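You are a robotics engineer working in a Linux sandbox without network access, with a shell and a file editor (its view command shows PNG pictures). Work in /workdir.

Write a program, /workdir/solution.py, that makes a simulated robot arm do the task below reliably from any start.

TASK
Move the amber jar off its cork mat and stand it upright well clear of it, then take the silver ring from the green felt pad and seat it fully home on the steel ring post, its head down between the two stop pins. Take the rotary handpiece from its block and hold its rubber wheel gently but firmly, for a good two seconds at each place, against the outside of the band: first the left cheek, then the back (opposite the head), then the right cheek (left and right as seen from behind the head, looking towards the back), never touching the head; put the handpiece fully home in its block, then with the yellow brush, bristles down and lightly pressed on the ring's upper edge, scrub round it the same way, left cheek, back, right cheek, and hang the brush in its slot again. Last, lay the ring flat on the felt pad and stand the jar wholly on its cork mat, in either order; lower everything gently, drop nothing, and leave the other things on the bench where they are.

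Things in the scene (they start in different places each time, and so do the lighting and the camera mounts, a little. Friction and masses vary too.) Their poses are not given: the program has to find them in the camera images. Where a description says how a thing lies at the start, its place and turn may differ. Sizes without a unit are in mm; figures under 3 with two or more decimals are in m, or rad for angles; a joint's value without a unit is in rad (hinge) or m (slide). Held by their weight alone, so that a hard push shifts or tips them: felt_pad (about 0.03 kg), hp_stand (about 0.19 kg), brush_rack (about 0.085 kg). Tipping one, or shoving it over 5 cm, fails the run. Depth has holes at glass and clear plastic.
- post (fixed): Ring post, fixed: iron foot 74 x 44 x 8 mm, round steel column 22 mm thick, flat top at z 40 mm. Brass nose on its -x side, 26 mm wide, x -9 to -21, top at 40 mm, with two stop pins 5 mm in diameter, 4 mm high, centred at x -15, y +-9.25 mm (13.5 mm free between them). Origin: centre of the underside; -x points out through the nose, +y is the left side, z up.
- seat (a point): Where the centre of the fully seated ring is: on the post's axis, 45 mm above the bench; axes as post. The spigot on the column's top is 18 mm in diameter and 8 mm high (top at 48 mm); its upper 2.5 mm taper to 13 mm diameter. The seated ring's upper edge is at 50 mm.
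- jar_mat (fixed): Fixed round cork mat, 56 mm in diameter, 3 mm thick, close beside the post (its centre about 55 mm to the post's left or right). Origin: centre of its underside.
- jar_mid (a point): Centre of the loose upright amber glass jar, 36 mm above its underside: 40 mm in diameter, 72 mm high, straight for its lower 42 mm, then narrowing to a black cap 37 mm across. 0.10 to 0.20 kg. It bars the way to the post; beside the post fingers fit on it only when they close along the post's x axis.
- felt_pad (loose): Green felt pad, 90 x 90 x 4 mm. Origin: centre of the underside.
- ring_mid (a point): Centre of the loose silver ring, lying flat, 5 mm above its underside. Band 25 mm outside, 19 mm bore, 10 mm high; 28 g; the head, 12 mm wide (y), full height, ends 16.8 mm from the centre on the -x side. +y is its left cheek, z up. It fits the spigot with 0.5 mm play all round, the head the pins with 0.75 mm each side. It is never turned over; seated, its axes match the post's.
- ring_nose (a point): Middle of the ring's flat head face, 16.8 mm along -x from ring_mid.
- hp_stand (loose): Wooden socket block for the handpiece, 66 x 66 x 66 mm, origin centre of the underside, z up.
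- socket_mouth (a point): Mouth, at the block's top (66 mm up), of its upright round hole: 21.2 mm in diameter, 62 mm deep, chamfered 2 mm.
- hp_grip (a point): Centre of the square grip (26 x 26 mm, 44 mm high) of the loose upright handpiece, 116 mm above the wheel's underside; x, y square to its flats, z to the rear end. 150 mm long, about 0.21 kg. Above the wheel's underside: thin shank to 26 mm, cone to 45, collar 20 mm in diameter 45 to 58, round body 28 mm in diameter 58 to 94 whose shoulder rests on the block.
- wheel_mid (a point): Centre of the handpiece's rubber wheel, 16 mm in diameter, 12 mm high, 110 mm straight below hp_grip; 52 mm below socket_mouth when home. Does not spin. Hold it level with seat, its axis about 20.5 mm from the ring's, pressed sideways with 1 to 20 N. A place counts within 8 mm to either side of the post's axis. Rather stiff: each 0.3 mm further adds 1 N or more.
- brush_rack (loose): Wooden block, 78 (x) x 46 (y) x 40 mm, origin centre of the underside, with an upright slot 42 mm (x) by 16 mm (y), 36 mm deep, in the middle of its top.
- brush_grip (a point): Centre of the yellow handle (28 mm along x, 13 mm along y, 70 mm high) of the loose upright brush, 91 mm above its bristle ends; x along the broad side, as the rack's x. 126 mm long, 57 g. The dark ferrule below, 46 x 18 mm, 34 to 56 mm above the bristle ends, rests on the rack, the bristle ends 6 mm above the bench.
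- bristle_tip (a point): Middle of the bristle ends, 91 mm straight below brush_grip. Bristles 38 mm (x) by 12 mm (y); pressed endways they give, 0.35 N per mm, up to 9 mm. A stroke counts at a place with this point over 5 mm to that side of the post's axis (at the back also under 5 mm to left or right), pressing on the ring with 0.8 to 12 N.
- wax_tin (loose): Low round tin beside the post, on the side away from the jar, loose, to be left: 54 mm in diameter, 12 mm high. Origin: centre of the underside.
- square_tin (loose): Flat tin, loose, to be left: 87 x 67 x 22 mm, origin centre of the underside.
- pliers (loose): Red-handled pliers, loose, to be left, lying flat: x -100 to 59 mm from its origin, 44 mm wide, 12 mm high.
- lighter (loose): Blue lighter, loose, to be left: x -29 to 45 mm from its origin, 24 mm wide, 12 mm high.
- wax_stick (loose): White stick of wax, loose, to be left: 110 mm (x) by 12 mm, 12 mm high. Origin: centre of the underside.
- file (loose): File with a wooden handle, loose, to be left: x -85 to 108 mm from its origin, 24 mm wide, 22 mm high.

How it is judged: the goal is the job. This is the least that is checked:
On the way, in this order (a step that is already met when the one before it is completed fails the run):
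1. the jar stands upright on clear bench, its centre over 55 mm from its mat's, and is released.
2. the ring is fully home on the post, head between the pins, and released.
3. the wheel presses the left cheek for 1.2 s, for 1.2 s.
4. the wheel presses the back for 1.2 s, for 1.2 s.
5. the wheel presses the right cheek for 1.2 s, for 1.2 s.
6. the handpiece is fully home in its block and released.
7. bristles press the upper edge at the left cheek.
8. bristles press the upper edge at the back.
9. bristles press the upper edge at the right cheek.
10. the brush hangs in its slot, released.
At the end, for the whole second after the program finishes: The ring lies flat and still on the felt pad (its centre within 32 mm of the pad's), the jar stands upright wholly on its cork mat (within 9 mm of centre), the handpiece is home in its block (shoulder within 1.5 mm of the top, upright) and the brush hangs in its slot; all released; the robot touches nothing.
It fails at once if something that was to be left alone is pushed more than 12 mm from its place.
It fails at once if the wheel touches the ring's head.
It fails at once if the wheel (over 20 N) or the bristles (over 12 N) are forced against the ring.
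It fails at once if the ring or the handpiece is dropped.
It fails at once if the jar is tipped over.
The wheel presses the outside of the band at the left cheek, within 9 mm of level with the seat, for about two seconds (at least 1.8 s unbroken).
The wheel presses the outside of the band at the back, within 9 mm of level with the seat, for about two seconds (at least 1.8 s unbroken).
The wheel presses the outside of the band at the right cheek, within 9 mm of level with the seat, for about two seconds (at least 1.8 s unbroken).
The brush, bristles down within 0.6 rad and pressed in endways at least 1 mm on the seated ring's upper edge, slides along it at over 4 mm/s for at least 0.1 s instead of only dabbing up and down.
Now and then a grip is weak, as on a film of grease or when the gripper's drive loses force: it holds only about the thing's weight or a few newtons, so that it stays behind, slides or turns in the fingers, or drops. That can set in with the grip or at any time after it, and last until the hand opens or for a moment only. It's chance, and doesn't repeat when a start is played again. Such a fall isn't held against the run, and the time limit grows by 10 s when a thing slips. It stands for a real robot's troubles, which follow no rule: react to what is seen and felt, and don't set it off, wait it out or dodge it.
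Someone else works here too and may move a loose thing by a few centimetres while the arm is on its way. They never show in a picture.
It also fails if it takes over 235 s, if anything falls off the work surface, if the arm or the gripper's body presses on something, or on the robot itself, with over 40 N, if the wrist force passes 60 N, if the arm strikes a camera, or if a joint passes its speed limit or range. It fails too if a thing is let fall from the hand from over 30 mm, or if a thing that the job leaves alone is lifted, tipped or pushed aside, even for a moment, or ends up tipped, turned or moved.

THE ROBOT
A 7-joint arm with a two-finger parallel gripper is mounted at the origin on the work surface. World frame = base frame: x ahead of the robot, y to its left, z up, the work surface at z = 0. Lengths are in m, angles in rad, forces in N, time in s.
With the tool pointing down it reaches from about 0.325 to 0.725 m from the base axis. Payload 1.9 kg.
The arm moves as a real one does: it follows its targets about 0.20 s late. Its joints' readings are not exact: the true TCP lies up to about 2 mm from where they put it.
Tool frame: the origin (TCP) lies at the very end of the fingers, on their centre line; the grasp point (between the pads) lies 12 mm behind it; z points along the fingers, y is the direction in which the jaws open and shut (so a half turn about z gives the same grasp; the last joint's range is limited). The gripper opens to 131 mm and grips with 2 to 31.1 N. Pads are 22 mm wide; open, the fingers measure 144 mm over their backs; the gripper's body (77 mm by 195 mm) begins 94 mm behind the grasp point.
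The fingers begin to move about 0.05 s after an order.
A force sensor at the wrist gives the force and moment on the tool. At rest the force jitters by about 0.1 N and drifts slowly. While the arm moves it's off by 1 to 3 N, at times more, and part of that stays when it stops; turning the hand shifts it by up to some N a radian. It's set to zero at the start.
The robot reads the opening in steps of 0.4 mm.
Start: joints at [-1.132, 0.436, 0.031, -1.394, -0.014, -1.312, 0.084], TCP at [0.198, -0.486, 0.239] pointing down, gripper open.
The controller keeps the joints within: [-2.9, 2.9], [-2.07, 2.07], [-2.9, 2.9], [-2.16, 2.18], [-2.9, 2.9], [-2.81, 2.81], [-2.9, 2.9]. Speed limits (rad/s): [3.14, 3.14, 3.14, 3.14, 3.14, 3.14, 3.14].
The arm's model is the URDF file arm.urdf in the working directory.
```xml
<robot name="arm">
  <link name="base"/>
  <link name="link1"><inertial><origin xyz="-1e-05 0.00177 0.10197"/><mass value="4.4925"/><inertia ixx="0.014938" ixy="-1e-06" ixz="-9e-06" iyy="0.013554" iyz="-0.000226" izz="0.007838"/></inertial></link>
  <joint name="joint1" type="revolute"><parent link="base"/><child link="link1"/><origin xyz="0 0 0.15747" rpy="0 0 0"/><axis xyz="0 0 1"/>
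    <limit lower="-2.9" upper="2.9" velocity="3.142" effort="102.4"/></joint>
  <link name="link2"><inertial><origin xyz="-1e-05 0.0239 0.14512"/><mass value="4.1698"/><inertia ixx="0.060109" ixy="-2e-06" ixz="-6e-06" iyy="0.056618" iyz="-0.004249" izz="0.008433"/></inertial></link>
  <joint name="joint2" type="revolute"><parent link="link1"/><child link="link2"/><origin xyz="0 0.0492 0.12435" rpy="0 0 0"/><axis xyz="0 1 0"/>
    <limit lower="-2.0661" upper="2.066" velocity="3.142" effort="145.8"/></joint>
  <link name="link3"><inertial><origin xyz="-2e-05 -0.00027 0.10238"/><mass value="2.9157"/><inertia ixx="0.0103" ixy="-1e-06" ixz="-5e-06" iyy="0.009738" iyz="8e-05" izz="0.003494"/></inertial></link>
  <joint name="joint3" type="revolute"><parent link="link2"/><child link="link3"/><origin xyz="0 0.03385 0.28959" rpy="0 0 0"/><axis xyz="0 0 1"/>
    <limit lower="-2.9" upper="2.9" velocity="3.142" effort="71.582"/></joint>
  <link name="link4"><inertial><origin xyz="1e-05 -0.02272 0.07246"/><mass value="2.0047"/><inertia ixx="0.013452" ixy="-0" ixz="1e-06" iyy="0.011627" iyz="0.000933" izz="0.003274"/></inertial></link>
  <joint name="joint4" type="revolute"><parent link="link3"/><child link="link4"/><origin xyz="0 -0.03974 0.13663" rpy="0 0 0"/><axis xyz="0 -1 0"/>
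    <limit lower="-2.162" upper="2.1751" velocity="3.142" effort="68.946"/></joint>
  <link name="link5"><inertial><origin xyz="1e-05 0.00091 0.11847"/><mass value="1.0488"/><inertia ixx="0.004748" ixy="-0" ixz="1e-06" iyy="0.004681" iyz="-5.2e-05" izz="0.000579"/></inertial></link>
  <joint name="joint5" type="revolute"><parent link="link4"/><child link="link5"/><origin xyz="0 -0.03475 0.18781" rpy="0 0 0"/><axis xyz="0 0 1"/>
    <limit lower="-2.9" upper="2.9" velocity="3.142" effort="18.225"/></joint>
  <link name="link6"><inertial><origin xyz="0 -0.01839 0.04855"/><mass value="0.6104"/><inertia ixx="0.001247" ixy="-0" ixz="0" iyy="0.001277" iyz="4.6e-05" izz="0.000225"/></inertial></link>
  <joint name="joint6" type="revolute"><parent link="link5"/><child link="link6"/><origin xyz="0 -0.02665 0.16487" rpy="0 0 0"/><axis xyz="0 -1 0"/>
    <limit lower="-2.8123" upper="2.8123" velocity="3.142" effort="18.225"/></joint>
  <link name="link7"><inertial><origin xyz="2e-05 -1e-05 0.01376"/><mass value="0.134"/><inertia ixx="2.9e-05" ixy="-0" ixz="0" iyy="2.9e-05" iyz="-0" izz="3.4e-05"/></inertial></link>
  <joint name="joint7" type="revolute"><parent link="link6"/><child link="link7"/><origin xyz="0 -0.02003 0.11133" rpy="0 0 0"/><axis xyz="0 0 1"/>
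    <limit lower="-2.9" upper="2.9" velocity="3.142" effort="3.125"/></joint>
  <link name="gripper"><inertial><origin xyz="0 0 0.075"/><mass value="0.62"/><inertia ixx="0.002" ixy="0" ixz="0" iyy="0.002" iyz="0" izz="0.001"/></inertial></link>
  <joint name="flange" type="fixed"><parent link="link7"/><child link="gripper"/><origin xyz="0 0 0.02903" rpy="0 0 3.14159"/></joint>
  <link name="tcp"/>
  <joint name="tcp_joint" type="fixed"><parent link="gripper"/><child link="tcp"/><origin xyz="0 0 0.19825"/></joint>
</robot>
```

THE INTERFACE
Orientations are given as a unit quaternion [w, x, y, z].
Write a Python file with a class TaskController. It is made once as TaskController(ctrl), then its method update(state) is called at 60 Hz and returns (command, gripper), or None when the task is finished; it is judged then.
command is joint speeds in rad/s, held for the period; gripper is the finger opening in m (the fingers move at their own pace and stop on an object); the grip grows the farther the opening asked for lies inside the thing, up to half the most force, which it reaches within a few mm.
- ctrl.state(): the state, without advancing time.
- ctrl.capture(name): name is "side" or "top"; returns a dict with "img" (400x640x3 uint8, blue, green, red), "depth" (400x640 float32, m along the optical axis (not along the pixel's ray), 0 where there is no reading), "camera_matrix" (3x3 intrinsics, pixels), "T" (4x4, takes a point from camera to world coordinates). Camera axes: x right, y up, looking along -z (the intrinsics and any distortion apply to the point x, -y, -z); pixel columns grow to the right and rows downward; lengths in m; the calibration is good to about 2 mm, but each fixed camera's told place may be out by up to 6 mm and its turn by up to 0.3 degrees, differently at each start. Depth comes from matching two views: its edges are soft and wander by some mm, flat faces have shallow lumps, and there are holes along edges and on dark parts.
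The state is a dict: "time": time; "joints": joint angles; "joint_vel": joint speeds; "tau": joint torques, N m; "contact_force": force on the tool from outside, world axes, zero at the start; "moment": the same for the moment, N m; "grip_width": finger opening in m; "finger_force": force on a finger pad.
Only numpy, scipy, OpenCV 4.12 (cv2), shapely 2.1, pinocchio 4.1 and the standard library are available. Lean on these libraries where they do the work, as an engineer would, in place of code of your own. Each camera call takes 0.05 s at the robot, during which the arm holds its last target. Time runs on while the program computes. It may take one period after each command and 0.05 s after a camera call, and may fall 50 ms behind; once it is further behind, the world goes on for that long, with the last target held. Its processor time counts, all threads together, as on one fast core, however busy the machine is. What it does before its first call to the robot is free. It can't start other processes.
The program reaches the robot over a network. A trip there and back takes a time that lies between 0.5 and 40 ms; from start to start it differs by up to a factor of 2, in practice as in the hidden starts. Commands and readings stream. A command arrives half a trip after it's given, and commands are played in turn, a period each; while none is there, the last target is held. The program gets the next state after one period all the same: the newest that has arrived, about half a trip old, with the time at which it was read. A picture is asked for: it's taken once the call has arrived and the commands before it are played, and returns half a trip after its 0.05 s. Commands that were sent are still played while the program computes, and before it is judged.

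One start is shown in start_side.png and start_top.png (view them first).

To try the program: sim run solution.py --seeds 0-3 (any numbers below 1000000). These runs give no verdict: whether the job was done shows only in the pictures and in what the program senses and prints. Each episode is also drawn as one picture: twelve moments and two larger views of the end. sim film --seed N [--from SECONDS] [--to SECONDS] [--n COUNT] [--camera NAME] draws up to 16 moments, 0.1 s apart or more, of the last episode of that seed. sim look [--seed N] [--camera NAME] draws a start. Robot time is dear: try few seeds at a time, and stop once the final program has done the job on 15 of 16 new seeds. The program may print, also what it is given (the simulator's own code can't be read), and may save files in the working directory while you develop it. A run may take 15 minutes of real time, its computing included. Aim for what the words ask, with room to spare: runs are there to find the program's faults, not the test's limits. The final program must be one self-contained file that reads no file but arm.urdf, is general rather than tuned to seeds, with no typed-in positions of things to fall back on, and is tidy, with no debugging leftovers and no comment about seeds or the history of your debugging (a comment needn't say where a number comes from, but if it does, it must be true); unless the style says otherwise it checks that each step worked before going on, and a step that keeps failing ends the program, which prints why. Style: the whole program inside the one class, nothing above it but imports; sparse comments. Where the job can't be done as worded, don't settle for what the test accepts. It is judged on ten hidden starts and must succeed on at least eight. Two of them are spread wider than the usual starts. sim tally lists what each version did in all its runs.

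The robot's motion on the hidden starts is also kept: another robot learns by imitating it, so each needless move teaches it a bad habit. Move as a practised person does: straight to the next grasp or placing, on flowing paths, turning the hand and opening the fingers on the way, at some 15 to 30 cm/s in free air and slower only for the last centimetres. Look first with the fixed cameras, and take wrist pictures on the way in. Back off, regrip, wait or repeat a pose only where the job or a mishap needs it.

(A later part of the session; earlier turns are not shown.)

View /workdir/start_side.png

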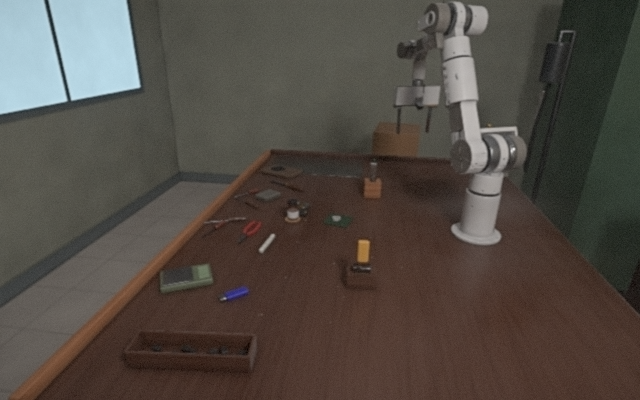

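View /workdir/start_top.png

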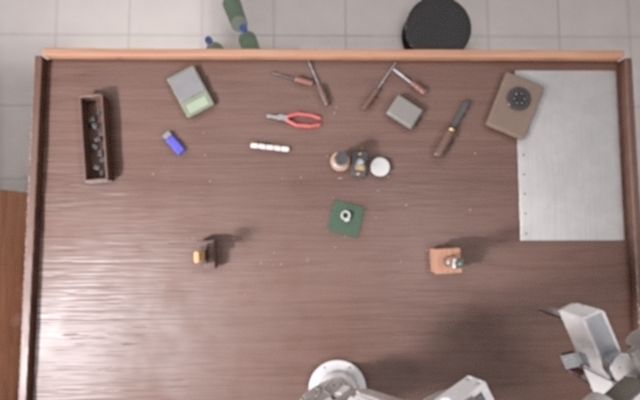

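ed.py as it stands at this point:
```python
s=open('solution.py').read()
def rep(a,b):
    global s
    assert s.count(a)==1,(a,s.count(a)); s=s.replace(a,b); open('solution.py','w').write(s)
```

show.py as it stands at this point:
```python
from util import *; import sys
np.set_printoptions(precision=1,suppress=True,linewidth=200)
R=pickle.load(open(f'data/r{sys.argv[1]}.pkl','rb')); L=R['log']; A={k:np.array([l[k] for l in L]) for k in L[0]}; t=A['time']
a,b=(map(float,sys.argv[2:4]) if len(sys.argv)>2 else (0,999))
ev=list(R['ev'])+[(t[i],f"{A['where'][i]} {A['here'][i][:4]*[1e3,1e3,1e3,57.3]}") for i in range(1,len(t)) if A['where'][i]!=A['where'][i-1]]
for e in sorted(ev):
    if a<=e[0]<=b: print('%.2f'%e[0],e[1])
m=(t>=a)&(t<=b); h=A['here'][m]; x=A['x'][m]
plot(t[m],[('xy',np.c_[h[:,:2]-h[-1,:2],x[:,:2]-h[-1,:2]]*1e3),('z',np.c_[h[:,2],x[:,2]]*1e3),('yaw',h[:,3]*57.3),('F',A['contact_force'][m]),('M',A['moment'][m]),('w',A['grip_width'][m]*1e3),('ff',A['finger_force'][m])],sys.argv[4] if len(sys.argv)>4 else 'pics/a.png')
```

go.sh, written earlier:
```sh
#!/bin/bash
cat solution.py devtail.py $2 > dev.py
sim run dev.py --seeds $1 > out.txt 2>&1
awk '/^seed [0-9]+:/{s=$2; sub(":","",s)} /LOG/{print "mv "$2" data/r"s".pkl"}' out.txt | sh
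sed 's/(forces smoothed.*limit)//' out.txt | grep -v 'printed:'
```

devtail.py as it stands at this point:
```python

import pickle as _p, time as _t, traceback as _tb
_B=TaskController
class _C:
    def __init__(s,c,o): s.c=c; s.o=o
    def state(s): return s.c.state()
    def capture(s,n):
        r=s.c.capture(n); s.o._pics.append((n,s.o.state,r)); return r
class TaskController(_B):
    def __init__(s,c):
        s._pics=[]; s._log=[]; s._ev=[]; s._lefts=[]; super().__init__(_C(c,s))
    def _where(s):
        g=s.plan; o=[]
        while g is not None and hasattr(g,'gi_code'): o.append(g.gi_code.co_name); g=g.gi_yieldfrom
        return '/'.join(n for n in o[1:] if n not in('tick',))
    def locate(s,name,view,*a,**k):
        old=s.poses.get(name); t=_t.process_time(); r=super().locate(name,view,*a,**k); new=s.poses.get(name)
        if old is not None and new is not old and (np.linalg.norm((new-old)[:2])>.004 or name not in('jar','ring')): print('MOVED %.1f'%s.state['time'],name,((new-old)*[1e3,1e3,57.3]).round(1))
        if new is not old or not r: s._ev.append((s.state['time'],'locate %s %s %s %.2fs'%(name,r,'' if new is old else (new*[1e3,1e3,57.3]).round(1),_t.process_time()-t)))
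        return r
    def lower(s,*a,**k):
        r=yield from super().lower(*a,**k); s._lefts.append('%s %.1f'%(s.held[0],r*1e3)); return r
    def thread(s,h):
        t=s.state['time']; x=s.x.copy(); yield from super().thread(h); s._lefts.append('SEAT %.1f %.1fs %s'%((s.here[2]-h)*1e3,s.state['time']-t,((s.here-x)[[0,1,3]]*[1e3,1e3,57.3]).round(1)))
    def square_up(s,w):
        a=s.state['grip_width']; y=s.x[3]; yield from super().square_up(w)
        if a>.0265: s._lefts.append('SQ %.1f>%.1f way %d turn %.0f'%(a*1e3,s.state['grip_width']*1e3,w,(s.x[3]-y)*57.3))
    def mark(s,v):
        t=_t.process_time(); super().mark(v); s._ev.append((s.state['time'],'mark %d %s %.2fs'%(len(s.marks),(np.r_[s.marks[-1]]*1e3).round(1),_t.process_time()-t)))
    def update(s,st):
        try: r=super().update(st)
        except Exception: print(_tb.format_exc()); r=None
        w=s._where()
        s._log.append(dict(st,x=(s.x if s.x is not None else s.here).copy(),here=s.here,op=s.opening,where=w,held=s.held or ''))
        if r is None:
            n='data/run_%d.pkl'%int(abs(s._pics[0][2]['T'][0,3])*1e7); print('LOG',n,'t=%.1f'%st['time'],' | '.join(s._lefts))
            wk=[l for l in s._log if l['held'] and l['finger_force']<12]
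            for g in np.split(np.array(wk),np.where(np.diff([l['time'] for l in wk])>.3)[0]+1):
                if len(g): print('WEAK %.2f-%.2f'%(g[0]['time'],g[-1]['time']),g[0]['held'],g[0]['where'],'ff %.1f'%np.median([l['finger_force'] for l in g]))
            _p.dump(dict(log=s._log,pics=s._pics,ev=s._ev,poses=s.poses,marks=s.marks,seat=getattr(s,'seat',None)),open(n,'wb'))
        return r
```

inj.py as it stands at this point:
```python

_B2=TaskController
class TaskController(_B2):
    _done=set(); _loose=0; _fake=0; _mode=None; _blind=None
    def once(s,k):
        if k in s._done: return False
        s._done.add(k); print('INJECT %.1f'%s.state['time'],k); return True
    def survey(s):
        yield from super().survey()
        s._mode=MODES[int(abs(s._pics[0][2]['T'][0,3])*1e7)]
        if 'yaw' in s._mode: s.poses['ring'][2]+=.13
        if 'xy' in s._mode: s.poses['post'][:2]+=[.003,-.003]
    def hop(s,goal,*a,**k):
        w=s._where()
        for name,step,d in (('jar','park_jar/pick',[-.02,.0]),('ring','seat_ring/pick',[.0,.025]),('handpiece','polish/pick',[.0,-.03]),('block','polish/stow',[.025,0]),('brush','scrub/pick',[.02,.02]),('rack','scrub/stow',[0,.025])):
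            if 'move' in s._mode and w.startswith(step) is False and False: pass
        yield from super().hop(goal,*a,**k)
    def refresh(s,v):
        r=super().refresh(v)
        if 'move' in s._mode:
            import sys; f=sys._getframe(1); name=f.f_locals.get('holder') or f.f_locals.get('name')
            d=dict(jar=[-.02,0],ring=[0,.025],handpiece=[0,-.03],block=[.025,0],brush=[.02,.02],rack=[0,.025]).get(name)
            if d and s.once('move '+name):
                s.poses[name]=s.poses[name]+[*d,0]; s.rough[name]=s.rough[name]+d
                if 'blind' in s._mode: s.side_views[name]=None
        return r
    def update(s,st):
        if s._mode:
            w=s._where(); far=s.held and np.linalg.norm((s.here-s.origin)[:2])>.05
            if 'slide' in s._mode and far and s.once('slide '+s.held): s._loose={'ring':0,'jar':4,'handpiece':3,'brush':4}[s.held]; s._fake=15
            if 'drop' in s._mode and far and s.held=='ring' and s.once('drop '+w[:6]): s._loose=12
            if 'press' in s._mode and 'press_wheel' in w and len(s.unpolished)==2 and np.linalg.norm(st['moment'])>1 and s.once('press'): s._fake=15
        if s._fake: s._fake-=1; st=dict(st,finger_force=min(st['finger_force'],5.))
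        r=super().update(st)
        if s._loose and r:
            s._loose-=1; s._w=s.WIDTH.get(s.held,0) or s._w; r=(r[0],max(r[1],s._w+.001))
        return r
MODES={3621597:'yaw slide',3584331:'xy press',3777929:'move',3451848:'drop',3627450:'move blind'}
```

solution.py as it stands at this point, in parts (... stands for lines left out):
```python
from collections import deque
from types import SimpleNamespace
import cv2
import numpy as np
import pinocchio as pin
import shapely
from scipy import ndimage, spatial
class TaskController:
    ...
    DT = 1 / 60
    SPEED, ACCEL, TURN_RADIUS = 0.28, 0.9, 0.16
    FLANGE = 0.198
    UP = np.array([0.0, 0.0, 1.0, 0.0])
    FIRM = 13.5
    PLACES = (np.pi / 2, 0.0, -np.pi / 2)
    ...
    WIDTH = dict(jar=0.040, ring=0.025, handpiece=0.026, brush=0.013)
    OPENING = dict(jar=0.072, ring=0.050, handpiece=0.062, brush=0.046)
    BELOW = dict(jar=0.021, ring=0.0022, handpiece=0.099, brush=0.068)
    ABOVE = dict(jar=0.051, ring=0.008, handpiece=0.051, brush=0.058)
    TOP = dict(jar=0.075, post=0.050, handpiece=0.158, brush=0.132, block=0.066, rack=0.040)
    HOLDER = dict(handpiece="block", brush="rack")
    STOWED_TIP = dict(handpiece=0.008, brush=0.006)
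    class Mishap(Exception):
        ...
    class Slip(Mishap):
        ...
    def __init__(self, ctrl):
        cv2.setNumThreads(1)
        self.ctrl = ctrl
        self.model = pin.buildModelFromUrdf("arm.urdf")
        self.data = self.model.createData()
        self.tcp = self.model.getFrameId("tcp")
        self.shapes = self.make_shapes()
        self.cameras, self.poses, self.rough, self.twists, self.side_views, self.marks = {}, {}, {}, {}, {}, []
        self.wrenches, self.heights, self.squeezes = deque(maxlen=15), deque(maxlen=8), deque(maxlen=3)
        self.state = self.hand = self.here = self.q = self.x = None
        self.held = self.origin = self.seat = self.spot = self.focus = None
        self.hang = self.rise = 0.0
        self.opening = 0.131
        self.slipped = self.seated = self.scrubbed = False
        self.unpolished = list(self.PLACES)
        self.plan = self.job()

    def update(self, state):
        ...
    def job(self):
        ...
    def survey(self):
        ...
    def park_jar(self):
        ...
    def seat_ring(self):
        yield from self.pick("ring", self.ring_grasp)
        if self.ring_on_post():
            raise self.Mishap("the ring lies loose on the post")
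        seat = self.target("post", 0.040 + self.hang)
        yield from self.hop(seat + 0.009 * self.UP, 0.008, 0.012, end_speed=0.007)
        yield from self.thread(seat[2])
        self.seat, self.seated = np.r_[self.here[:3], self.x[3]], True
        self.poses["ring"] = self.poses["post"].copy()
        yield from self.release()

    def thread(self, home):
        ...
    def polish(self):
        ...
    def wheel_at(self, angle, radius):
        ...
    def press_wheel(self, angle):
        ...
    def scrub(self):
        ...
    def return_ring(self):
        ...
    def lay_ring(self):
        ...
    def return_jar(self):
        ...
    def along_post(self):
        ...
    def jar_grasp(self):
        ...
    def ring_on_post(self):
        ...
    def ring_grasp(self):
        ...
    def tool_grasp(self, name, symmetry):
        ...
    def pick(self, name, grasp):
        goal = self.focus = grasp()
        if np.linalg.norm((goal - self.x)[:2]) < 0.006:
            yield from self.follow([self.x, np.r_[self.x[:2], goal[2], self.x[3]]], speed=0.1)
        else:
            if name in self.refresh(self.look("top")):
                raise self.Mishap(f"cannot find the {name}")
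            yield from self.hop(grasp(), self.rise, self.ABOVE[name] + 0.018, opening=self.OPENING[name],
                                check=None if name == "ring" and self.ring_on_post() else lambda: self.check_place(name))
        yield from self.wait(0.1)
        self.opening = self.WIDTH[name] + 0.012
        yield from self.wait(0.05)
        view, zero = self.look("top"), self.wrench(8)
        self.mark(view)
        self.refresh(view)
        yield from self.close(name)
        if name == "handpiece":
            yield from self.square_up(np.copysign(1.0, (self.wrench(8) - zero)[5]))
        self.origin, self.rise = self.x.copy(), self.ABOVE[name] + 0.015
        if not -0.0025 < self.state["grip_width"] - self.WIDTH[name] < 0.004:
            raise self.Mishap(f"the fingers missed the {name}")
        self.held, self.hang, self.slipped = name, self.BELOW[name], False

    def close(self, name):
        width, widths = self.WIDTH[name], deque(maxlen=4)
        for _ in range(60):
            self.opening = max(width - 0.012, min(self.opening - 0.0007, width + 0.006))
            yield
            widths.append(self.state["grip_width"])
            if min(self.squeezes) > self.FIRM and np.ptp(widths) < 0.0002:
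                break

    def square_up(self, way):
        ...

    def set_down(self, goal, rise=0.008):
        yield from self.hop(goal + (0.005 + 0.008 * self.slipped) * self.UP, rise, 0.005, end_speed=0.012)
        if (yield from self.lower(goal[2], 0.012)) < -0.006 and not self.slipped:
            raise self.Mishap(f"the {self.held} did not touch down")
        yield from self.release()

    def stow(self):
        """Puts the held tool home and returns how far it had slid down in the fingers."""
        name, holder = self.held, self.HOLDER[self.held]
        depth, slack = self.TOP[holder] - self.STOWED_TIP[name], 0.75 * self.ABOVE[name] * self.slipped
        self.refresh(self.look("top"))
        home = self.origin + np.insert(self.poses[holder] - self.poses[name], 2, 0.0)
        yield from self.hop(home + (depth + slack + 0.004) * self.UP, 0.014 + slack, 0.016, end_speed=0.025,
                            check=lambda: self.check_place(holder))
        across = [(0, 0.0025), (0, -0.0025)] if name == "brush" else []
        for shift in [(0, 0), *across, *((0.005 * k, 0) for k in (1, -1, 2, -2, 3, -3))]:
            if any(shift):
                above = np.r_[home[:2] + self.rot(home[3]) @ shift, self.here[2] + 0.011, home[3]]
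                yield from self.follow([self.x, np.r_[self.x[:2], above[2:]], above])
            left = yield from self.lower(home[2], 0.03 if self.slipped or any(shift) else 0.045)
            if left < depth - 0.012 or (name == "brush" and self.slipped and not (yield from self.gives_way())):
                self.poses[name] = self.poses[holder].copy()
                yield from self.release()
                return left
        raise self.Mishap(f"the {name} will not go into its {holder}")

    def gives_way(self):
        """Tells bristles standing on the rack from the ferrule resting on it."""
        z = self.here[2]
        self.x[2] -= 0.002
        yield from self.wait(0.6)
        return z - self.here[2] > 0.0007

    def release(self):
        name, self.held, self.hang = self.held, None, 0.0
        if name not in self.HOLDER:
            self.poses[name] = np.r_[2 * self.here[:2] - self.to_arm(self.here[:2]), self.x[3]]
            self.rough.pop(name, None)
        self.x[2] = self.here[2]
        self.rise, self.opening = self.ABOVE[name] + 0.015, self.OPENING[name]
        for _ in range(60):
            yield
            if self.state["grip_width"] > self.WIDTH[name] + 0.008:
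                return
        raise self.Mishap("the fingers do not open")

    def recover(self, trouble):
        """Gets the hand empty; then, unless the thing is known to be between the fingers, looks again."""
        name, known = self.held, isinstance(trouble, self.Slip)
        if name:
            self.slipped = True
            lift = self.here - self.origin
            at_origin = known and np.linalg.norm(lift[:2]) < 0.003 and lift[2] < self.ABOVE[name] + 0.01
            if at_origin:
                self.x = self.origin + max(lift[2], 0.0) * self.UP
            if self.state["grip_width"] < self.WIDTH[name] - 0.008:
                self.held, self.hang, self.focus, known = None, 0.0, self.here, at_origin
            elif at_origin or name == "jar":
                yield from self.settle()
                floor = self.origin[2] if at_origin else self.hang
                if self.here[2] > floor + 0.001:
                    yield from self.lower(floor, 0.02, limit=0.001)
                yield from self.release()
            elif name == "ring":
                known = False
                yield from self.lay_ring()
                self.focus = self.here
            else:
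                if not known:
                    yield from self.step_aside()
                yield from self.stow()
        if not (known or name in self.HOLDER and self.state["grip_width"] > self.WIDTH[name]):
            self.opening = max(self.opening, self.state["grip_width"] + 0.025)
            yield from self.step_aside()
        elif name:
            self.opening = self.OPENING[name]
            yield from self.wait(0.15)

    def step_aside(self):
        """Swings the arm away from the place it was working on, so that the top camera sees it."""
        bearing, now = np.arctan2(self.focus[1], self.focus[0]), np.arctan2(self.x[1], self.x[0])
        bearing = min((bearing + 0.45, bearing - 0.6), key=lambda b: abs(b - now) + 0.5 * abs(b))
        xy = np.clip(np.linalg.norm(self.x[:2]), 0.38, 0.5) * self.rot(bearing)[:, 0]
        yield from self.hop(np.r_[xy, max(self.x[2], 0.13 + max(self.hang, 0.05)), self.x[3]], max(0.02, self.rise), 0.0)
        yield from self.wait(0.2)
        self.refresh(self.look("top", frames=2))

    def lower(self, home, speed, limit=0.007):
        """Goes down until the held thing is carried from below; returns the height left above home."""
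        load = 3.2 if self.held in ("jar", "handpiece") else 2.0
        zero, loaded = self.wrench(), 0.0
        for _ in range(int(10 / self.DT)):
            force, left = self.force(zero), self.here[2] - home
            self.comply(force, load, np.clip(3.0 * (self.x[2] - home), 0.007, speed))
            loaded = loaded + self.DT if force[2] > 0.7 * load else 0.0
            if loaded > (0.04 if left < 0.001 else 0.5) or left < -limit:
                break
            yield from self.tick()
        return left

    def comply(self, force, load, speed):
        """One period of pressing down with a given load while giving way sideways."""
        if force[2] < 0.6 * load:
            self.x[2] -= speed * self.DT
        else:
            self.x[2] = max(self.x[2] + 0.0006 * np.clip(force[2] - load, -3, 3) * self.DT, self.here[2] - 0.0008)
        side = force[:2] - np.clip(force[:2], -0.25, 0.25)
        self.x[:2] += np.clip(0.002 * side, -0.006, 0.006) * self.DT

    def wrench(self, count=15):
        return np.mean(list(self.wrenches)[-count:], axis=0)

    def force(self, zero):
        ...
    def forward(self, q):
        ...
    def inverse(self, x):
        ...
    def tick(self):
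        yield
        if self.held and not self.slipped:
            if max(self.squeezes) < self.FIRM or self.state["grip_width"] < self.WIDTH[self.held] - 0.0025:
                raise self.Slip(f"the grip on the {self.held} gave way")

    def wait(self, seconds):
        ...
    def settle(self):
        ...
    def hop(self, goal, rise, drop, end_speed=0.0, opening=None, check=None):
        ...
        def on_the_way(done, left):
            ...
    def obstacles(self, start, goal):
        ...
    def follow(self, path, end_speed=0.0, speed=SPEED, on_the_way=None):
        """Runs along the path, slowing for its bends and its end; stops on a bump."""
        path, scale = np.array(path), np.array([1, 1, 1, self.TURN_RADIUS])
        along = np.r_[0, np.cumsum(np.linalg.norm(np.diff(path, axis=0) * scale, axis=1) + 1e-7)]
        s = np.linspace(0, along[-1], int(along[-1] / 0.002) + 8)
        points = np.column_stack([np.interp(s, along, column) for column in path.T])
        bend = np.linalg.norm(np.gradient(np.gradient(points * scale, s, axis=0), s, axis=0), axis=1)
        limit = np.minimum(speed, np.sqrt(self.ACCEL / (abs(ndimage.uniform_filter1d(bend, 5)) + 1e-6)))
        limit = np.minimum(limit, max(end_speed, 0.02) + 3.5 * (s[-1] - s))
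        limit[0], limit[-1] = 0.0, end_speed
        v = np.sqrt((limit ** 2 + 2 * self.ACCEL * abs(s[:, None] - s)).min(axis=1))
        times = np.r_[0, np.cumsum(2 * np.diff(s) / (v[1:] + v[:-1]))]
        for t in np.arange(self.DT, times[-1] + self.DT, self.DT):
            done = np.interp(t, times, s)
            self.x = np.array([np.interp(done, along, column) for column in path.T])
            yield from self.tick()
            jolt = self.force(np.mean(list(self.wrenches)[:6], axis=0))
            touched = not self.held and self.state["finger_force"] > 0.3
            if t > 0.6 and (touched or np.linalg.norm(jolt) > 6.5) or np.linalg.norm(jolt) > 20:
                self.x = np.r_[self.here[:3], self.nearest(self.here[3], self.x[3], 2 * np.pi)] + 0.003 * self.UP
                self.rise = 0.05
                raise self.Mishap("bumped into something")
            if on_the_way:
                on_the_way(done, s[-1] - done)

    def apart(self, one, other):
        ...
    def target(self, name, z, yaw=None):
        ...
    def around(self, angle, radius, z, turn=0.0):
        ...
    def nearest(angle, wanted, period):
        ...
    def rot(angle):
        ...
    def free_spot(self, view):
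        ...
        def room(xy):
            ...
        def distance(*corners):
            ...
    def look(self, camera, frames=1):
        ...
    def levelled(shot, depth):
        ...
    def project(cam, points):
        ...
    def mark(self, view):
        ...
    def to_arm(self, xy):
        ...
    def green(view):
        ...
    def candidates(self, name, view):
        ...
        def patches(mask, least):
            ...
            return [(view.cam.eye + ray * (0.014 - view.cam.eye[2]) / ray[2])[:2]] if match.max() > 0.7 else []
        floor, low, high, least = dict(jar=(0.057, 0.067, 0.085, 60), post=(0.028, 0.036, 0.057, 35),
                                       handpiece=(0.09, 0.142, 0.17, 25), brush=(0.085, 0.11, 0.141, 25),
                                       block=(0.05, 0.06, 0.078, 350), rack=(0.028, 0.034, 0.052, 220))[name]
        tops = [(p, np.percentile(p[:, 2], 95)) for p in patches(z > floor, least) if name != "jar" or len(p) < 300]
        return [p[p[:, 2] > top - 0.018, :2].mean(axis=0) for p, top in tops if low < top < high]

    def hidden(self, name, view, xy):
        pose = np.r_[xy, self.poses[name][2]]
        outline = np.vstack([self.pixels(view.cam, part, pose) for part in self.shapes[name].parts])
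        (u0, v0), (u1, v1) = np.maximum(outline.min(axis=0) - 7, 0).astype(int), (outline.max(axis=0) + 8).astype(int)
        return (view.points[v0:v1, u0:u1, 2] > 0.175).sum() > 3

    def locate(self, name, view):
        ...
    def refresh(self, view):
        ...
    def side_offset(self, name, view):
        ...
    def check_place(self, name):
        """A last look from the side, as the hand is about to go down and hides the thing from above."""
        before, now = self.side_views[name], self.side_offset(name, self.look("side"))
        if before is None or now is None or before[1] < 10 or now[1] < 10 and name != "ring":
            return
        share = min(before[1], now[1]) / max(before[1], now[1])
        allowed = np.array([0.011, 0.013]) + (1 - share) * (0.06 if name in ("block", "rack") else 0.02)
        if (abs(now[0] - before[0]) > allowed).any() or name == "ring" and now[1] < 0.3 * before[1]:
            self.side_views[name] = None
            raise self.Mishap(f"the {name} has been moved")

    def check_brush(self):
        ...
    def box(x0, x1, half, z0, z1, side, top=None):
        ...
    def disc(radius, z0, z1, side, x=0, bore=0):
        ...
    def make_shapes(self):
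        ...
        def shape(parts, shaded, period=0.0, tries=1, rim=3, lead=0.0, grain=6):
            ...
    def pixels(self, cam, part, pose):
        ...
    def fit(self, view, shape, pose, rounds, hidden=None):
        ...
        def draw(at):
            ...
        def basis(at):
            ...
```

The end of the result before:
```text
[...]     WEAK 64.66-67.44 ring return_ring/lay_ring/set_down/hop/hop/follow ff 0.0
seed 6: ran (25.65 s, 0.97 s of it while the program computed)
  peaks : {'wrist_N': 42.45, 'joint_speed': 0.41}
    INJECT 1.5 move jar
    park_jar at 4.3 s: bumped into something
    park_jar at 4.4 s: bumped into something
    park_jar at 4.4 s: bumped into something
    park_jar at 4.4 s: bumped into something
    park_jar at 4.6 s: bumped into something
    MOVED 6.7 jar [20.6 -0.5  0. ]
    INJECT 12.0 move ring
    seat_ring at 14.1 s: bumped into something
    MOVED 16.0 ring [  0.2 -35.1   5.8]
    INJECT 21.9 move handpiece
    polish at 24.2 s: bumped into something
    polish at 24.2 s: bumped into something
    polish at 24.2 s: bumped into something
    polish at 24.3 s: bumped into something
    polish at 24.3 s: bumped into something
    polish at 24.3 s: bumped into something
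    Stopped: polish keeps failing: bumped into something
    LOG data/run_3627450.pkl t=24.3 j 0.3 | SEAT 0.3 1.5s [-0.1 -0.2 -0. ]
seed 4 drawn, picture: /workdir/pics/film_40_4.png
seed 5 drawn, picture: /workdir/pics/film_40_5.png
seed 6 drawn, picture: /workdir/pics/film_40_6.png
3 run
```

```bash
cd /workdir; python3 - <<'E'
import ed
from ed import rep
s=ed.s
a=s.index("    def gives_way"); b=s.index("    def release(")
rep(s[a:b],"")
a=s.index("    def recover"); b=s.index("    def comply(")
rep(s[a:b],'''    def recover(self, trouble):
        """Gets the hand empty; then, unless the thing is known to stand between the fingers, looks again."""
        name, known = self.held, isinstance(trouble, self.Slip)
        lift = self.here - self.origin if name else None
        at_origin = name and known and np.linalg.norm(lift[:2]) < 0.003 and lift[2] < self.ABOVE[name] + 0.01
        if at_origin:
            self.x = self.origin + max(lift[2], 0.0) * self.UP
        yield from self.settle()
        self.slipped |= not isinstance(trouble, self.Moved)
        if name and self.lost():
            self.held, self.hang, self.opening, known = None, 0.0, self.OPENING[name], at_origin
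            self.seated &= bool(at_origin) or name != "ring"
            if name == "jar":
                self.note_under_hand(name)
        elif at_origin or name == "jar":
            floor = self.origin[2] if at_origin else self.hang
            if self.here[2] > floor + 0.001:
                yield from self.lower(floor, 0.02, limit=0.001)
            yield from self.release()
        elif name == "ring":
            yield from self.lay_ring()
            known = False
        elif name:
            if not known:
                yield from self.look_for(self.HOLDER[name])
            yield from self.stow()
            known = True
        else:
            self.opening = max(self.opening, self.OPENING[self.wanted])
        yield from self.wait(0.1)
        if not known:
            yield from self.look_for(self.wanted)

    def look_for(self, name):
        """Swings the arm aside until the top camera has a clear view of the thing."""
        xy = self.poses[name][:2]
        bearing, now = np.arctan2(xy[1], xy[0]), np.arctan2(self.x[1], self.x[0])
        swings = (0.5, 0.85, -0.65) if now - bearing > 0.3 * bearing - 0.05 else (-0.65, -0.95, 0.5)
        for swing in swings:
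            aside = np.clip(np.linalg.norm(self.x[:2]), 0.38, 0.5) * self.rot(bearing + swing)[:, 0]
            z = max(self.x[2], 0.13 + max(self.hang, 0.05))
            yield from self.hop(np.r_[aside, z, self.x[3]], max(0.02, self.rise), 0.0)
            yield from self.wait(0.15)
            view = self.look("top", frames=2)
            if name not in self.refresh(view) and not self.hidden(name, view, self.poses[name][:2], margin=16):
                return

    def lower(self, home, speed, limit=0.007):
        """Goes down until the held thing is carried; returns the height left above home and whether it met a spring."""
        load = 3.2 if self.held in ("jar", "handpiece") else 2.0
        zero, loaded, touch = self.wrench(), 0.0, self.here[2]
        for _ in range(int(10 / self.DT)):
            force, left = self.force(zero), self.here[2] - home
            self.comply(force, load, np.clip(3.0 * (self.x[2] - home), 0.007, speed))
            loaded = loaded + self.DT if force[2] > 0.7 * load else 0.0
            touch = self.here[2] if force[2] < 0.6 else touch
            if loaded > (0.04 if left < 0.001 else 0.4) or left < -limit:
                break
            yield from self.tick()
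        return left, touch - self.here[2] > 0.0018

''')
rep("if (yield from self.lower(goal[2], 0.012)) < -0.006 and not self.slipped:","left, _ = yield from self.lower(goal[2], 0.012)\n        if left < -0.006 and not self.slipped:")
rep("left = yield from self.lower(home[2], 0.03","left, springy = yield from self.lower(home[2], 0.03")
rep("not (yield from self.gives_way())","not springy")
rep('''across = [(0, 0.0025), (0, -0.0025)] if name == "brush" else []''','''across, pitch = ([(0, 0.0028), (0, -0.0028)], 0.0035) if name == "brush" else ([], 0.006)''')
rep("(0.005 * k, 0)","(pitch * k, 0)")
rep('''            self.poses[name] = np.r_[2 * self.here[:2] - self.to_arm(self.here[:2]), self.x[3]]
            self.rough.pop(name, None)
''','''            self.note_under_hand(name)
''')
rep("    def recover(",'''    def note_under_hand(self, name):
        self.poses[name] = np.r_[2 * self.here[:2] - self.to_arm(self.here[:2]), self.x[3]]
        self.rough.pop(name, None)

    def lost(self):
        return self.state["grip_width"] < self.WIDTH[self.held] - 0.009

    def recover(''')
rep('''        if self.held and not self.slipped:
''','''        if self.held and self.lost():
            raise self.Slip(f"the {self.held} is gone from the fingers")
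        if self.held and not self.slipped:
''')
rep("    def __init__","    class Moved(Mishap):\n        pass\n\n    def __init__")
rep('self.Mishap(f"the {name} has been moved")','self.Moved(f"the {name} has been moved")')
rep("goal = self.focus = grasp()","self.wanted, goal = name, grasp()")
rep("self.focus = None","self.wanted = None")
rep("def hidden(self, name, view, xy):","def hidden(self, name, view, xy, margin=7):")
rep("outline.min(axis=0) - 7, 0).astype(int), (outline.max(axis=0) + 8).astype(int)","outline.min(axis=0) - margin, 0).astype(int), (outline.max(axis=0) + margin).astype(int)")
rep("2 * np.pi)] + 0.003 * self.UP","2 * np.pi)] + 0.01 * self.UP")
rep("max(end_speed, 0.02) + 3.5 * (s[-1] - s))","max(end_speed, 0.02) + np.interp(s[-1] - s, [0, 0.025, 0.05, 0.1], [0, 0.085, 0.13, 0.28]))")
rep("        self.poses[\"ring\"] = self.poses[\"post\"].copy()\n","")
s=open('devtail.py').read().replace("pics=s._pics,","pics=s._pics[:34],").replace("r*1e3))","r[0]*1e3)+'~'*int(r[1]))"); open('devtail.py','w').write(s)
s=open('inj.py').read().replace("{'ring':0,'jar':4,'handpiece':3,'brush':4}","{'ring':0,'jar':1,'handpiece':1,'brush':1}").replace("far and s.once('slide","far and s.held!='ring' and s.once('slide").replace("s.held=='ring' and s.once('drop","s.held=='ring' and w[:3]!='rec' and s.once('drop"); open('inj.py','w').write(s)
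E
./go.sh 1 inj.py; ./go.sh 4-6 inj.py
```

```text
seed 1: ran (87.33 s, 1.09 s of it while the program computed)
  peaks : {'wrist_N': 5.52, 'joint_speed': 0.55}
    INJECT 6.4 slide jar
    park_jar at 6.4 s: the grip on the jar gave way
    INJECT 24.1 slide handpiece
    polish at 24.1 s: the grip on the handpiece gave way
    INJECT 55.6 slide brush
    scrub at 55.7 s: the grip on the brush gave way
    LOG data/run_3621597.pkl t=85.9 j 1.0 | j -0.2 | SEAT 0.4 2.4s [ 0.1 -0.1  3.3] | h 1.9 | h 0.7 | b 2.7 | b 0.2 | r 0.3 | j 0.3
    WEAK 6.38-6.61 jar park_jar/set_down/hop/hop/follow ff 5.0
    WEAK 8.09-9.64 jar recover/lower/lower ff 11.7
    WEAK 24.10-24.33 handpiece polish/hop/hop/follow ff 5.0
    WEAK 55.63-55.87 brush scrub/hop/hop/follow ff 5.0
seed 1 drawn, picture: /workdir/pics/film_41_1.png
1 run
seed 4: ran (97.74 s, 1.86 s of it while the program computed)
  peaks : {'wrist_N': 5.76, 'joint_speed': 0.54}
    INJECT 1.6 move jar
    park_jar at 3.9 s: the jar has been moved
    MOVED 6.7 jar [19.9 -0.1  0. ]
    INJECT 12.4 move ring
    seat_ring at 14.0 s: the ring has been moved
    MOVED 16.8 jar [-2.9  4.8 51.3]
    MOVED 16.8 ring [ -0.  -25.   -0.8]
    INJECT 22.9 move handpiece
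    polish at 24.5 s: the handpiece has been moved
    MOVED 27.6 handpiece [-0.1 30.  -0.1]
    INJECT 46.1 move block
    polish at 47.9 s: the block has been moved
    MOVED 50.8 block [-28.3  -1.3  -0.2]
    INJECT 55.9 move brush
    scrub at 58.7 s: the brush has been moved
    MOVED 61.5 brush [-20.1 -19.9   0.1]
    INJECT 72.7 move rack
    scrub at 74.6 s: the rack has been moved
    MOVED 77.2 rack [ -0.8 -23.6  -0.8]
    return_ring at 85.1 s: the grip on the ring gave way
    return_jar at 91.6 s: the grip on the jar gave way
    LOG data/run_3777929.pkl t=96.2 j 0.2 | SEAT 0.4 1.6s [ 0.1 -1.2  0. ] | SQ 27.5>27.5 way 1 turn 0 | h 0.8 | b 0.2 | r 0.2 | j 0.2
    WEAK 85.04-85.08 ring return_ring/lay_ring/set_down/hop/hop/follow ff 6.5
    WEAK 91.57-91.58 jar return_jar/set_down/hop/hop/follow ff 10.8
seed 5: ran (86.01 s, 1.07 s of it while the program computed)
  peaks : {'wrist_N': 6.27, 'joint_speed': 0.54}
    INJECT 12.0 drop seat_r
    seat_ring at 12.2 s: the grip on the ring gave way
    MOVED 18.4 ring [90.6 -3.8  7.3]
    scrub at 51.7 s: the grip on the brush gave way
    INJECT 67.3 drop return
    return_ring at 67.4 s: the grip on the ring gave way
    MOVED 73.2 ring [ 59.4   2.7 -14.7]
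    LOG data/run_3451848.pkl t=84.5 j 0.1 | r -1.8 | SEAT -0.8 1.8s [ 0.  -0.2  0. ] | h 5.8 | b 0.1 | r -1.8 | r 0.5 | j 0.3
    WEAK 12.13-15.98 ring seat_ring/hop/hop/follow ff 0.0
    WEAK 51.67-51.70 brush scrub/hop/hop/follow ff 6.5
    WEAK 67.40-70.83 ring return_ring/lay_ring/set_down/hop/hop/follow ff 0.0
seed 6: ran (118.97 s, 1.43 s of it while the program computed)
  peaks : {'wrist_N': 37.44, 'joint_speed': 0.55}
    INJECT 1.4 move jar
    park_jar at 4.2 s: bumped into something
    MOVED 7.2 jar [20.5  0.2  0. ]
    INJECT 12.8 move ring
    seat_ring at 14.9 s: bumped into something
    MOVED 17.9 ring [ -0.3 -24.7  -0.2]
    INJECT 24.1 move handpiece
    polish at 26.4 s: bumped into something
    MOVED 29.4 handpiece [ 0.3 30.2 -0.1]
    INJECT 49.8 move block
    INJECT 63.4 move brush
    scrub at 66.4 s: bumped into something
    MOVED 69.4 brush [-19.4 -21.5   1. ]
    INJECT 80.0 move rack
    scrub at 96.1 s: the brush will not go into its rack
    MOVED 98.2 rack [ -0.  -24.5  -2.4]
    return_ring at 107.5 s: the grip on the ring gave way
    LOG data/run_3627450.pkl t=117.5 j 0.3 | SEAT 0.3 1.6s [ 0.  -0.3 -0. ] | SQ 29.9>26.4 way -1 turn 10 | h 57.9 | h 57.8 | h 57.9 | h 57.6 | h 57.9 | h -0.3 | b 29.4~ | b 27.6~ | b 28.7~ | b 30.2~ | b 30.1~ | b 30.1~ | b 29.6~ | b 29.1~ | b 29.7~ | b 0.2 | r 0.2 | j 0.2
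    WEAK 107.44-107.47 ring return_ring/lay_ring/set_down/hop/hop/follow ff 6.5
seed 4 drawn, picture: /workdir/pics/film_44_4.png
seed 5 drawn, picture: /workdir/pics/film_44_5.png
seed 6 drawn, picture: /workdir/pics/film_44_6.png
3 run
```

```bash
cd /workdir; python3 - <<'E'
from ed import rep
rep("""np.ptp(widths) < 0.0002:
                break
""","""np.ptp(widths) < 0.0002:
                break
        self.opening = width - 0.012
""")
rep("def stow(self):","def stow(self, search=False):")
rep("""                return left
        raise""","""                return left
            if not search:
                raise self.Moved(f"the {name} missed its {holder}")
        raise""")
rep("            yield from self.stow()\n            known","            yield from self.stow(search=True)\n            known")
E
python3 show.py 5 26 50
```

View /workdir/pics/a.png

```text
27.32 polish/pick/wait [ 445.1 -270.7  111.5   24. ]
27.48 mark 5 [ 444.2 -269.9    0.9   -0.9] 0.04s
27.48 polish/pick/close [ 445.1 -270.7  108.4   24. ]
27.86 polish/hop/hop/follow [ 445.2 -271.4  107.3   24. ]
30.59 polish/press_wheel/wait [616.3  60.  144.3 -16.9]
30.69 polish/press_wheel [616.5  60.2 142.1 -16.9]
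33.64 polish/follow [615.7  54.3 140.  -16.9]
35.24 polish/press_wheel/wait [636.7  27.2 140.2 -88.3]
35.34 polish/press_wheel [636.3  29.3 140.2 -89.1]
38.14 polish/follow [631.2  34.  140.7 -89.7]
39.74 polish/press_wheel/wait [607.1  13.5 138.6 -18.4]
39.84 polish/press_wheel [608.   13.9 139.3 -17.6]
42.67 polish/follow [610.4  18.5 140.3 -16.9]
42.96 polish/stow/hop/hop/follow [610.6  18.  140.2 -16.8]
45.22 polish/stow/lower/lower [ 445.7 -270.   177.5   24. ]
47.20 polish/stow/release [ 445.2 -270.8  112.8   24. ]
47.35 scrub/pick/hop/hop/follow [ 444.7 -270.9  111.6   24. ]
```

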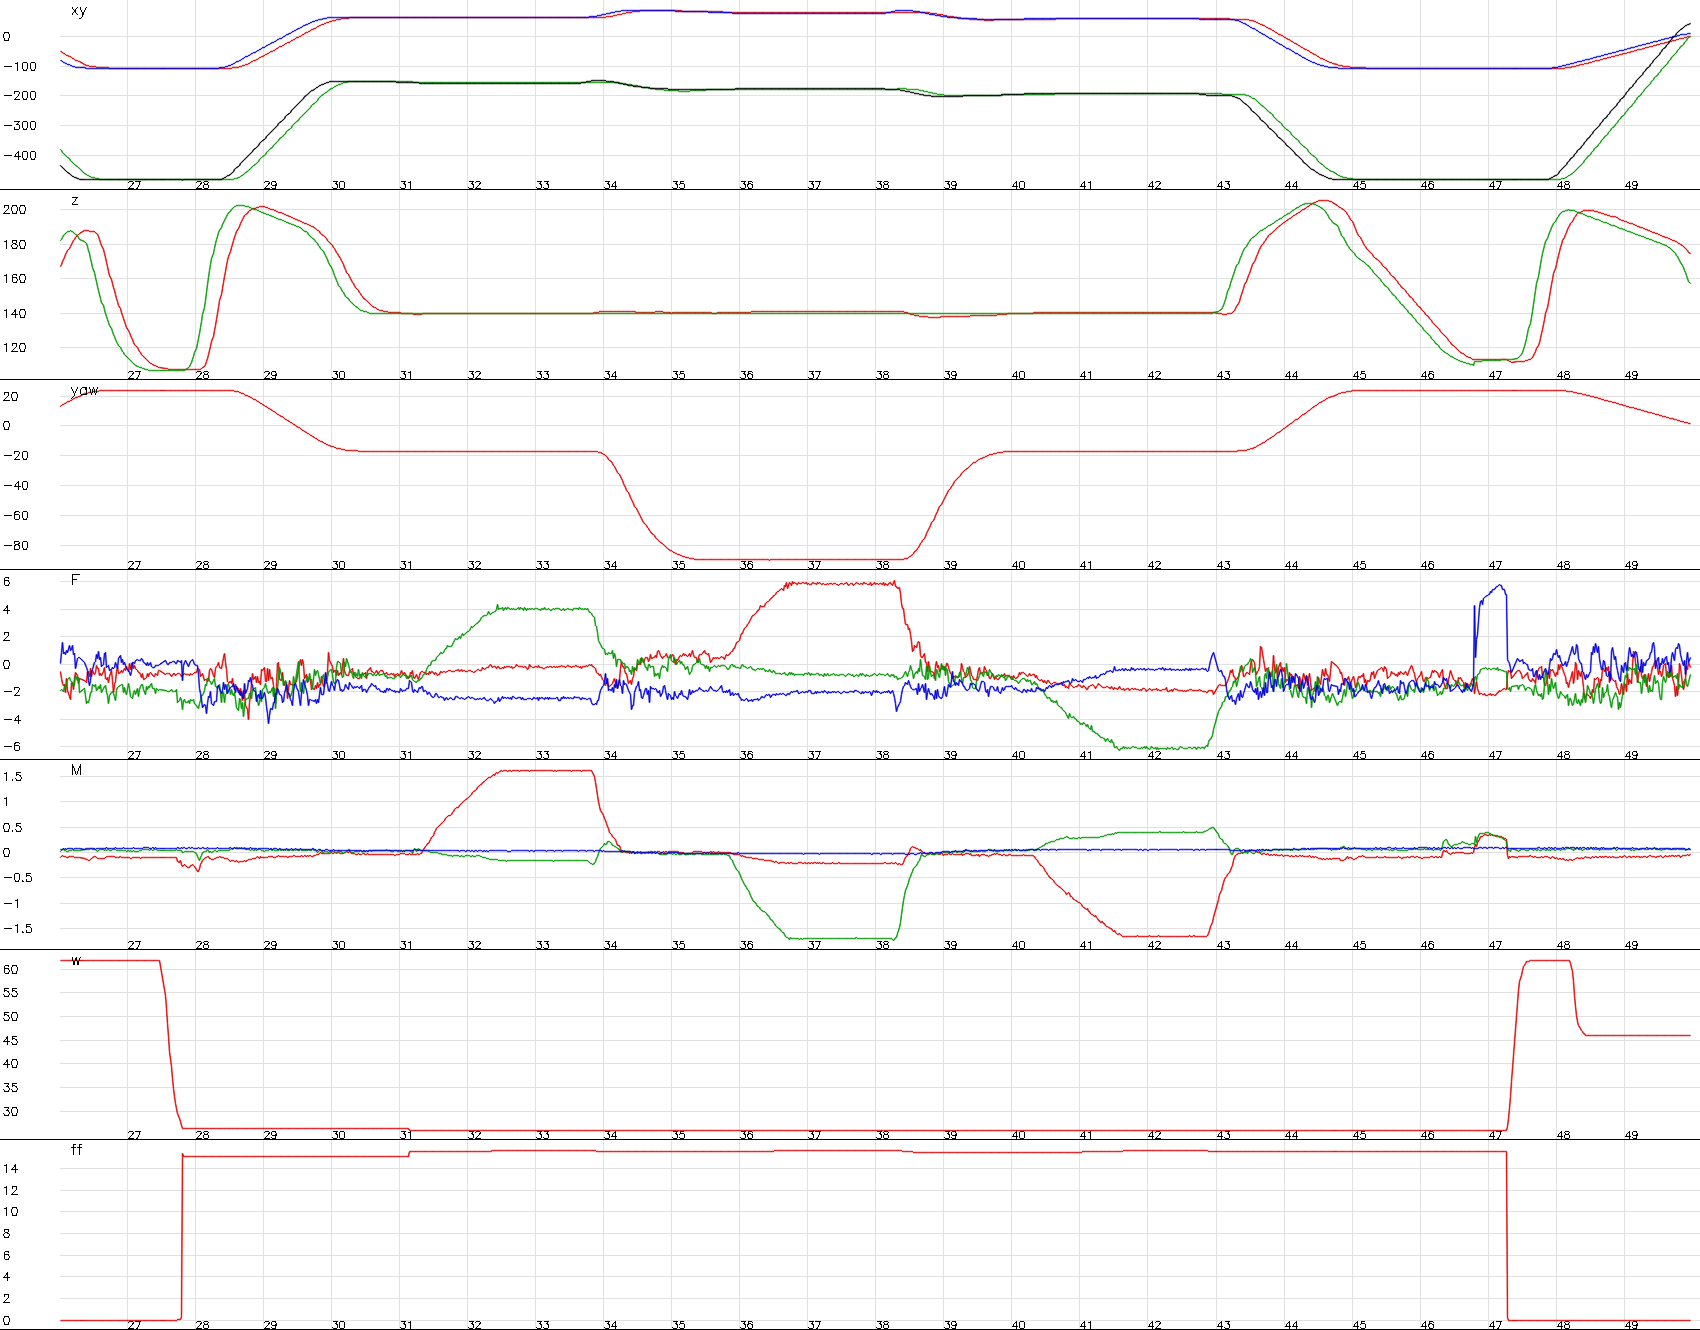

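```bash
cd /workdir; grep -n "np.interp(force" solution.py; python3 show.py 5 30.6 34.2 >/dev/null
```

View /workdir/pics/a.png

```text
176:            self.x[:2] -= outward * np.interp(force, [0.15, 0.4, 2.2, 6.5, 9.0], [0.01, 0.005, 0, 0, -0.008]) * self.DT
```

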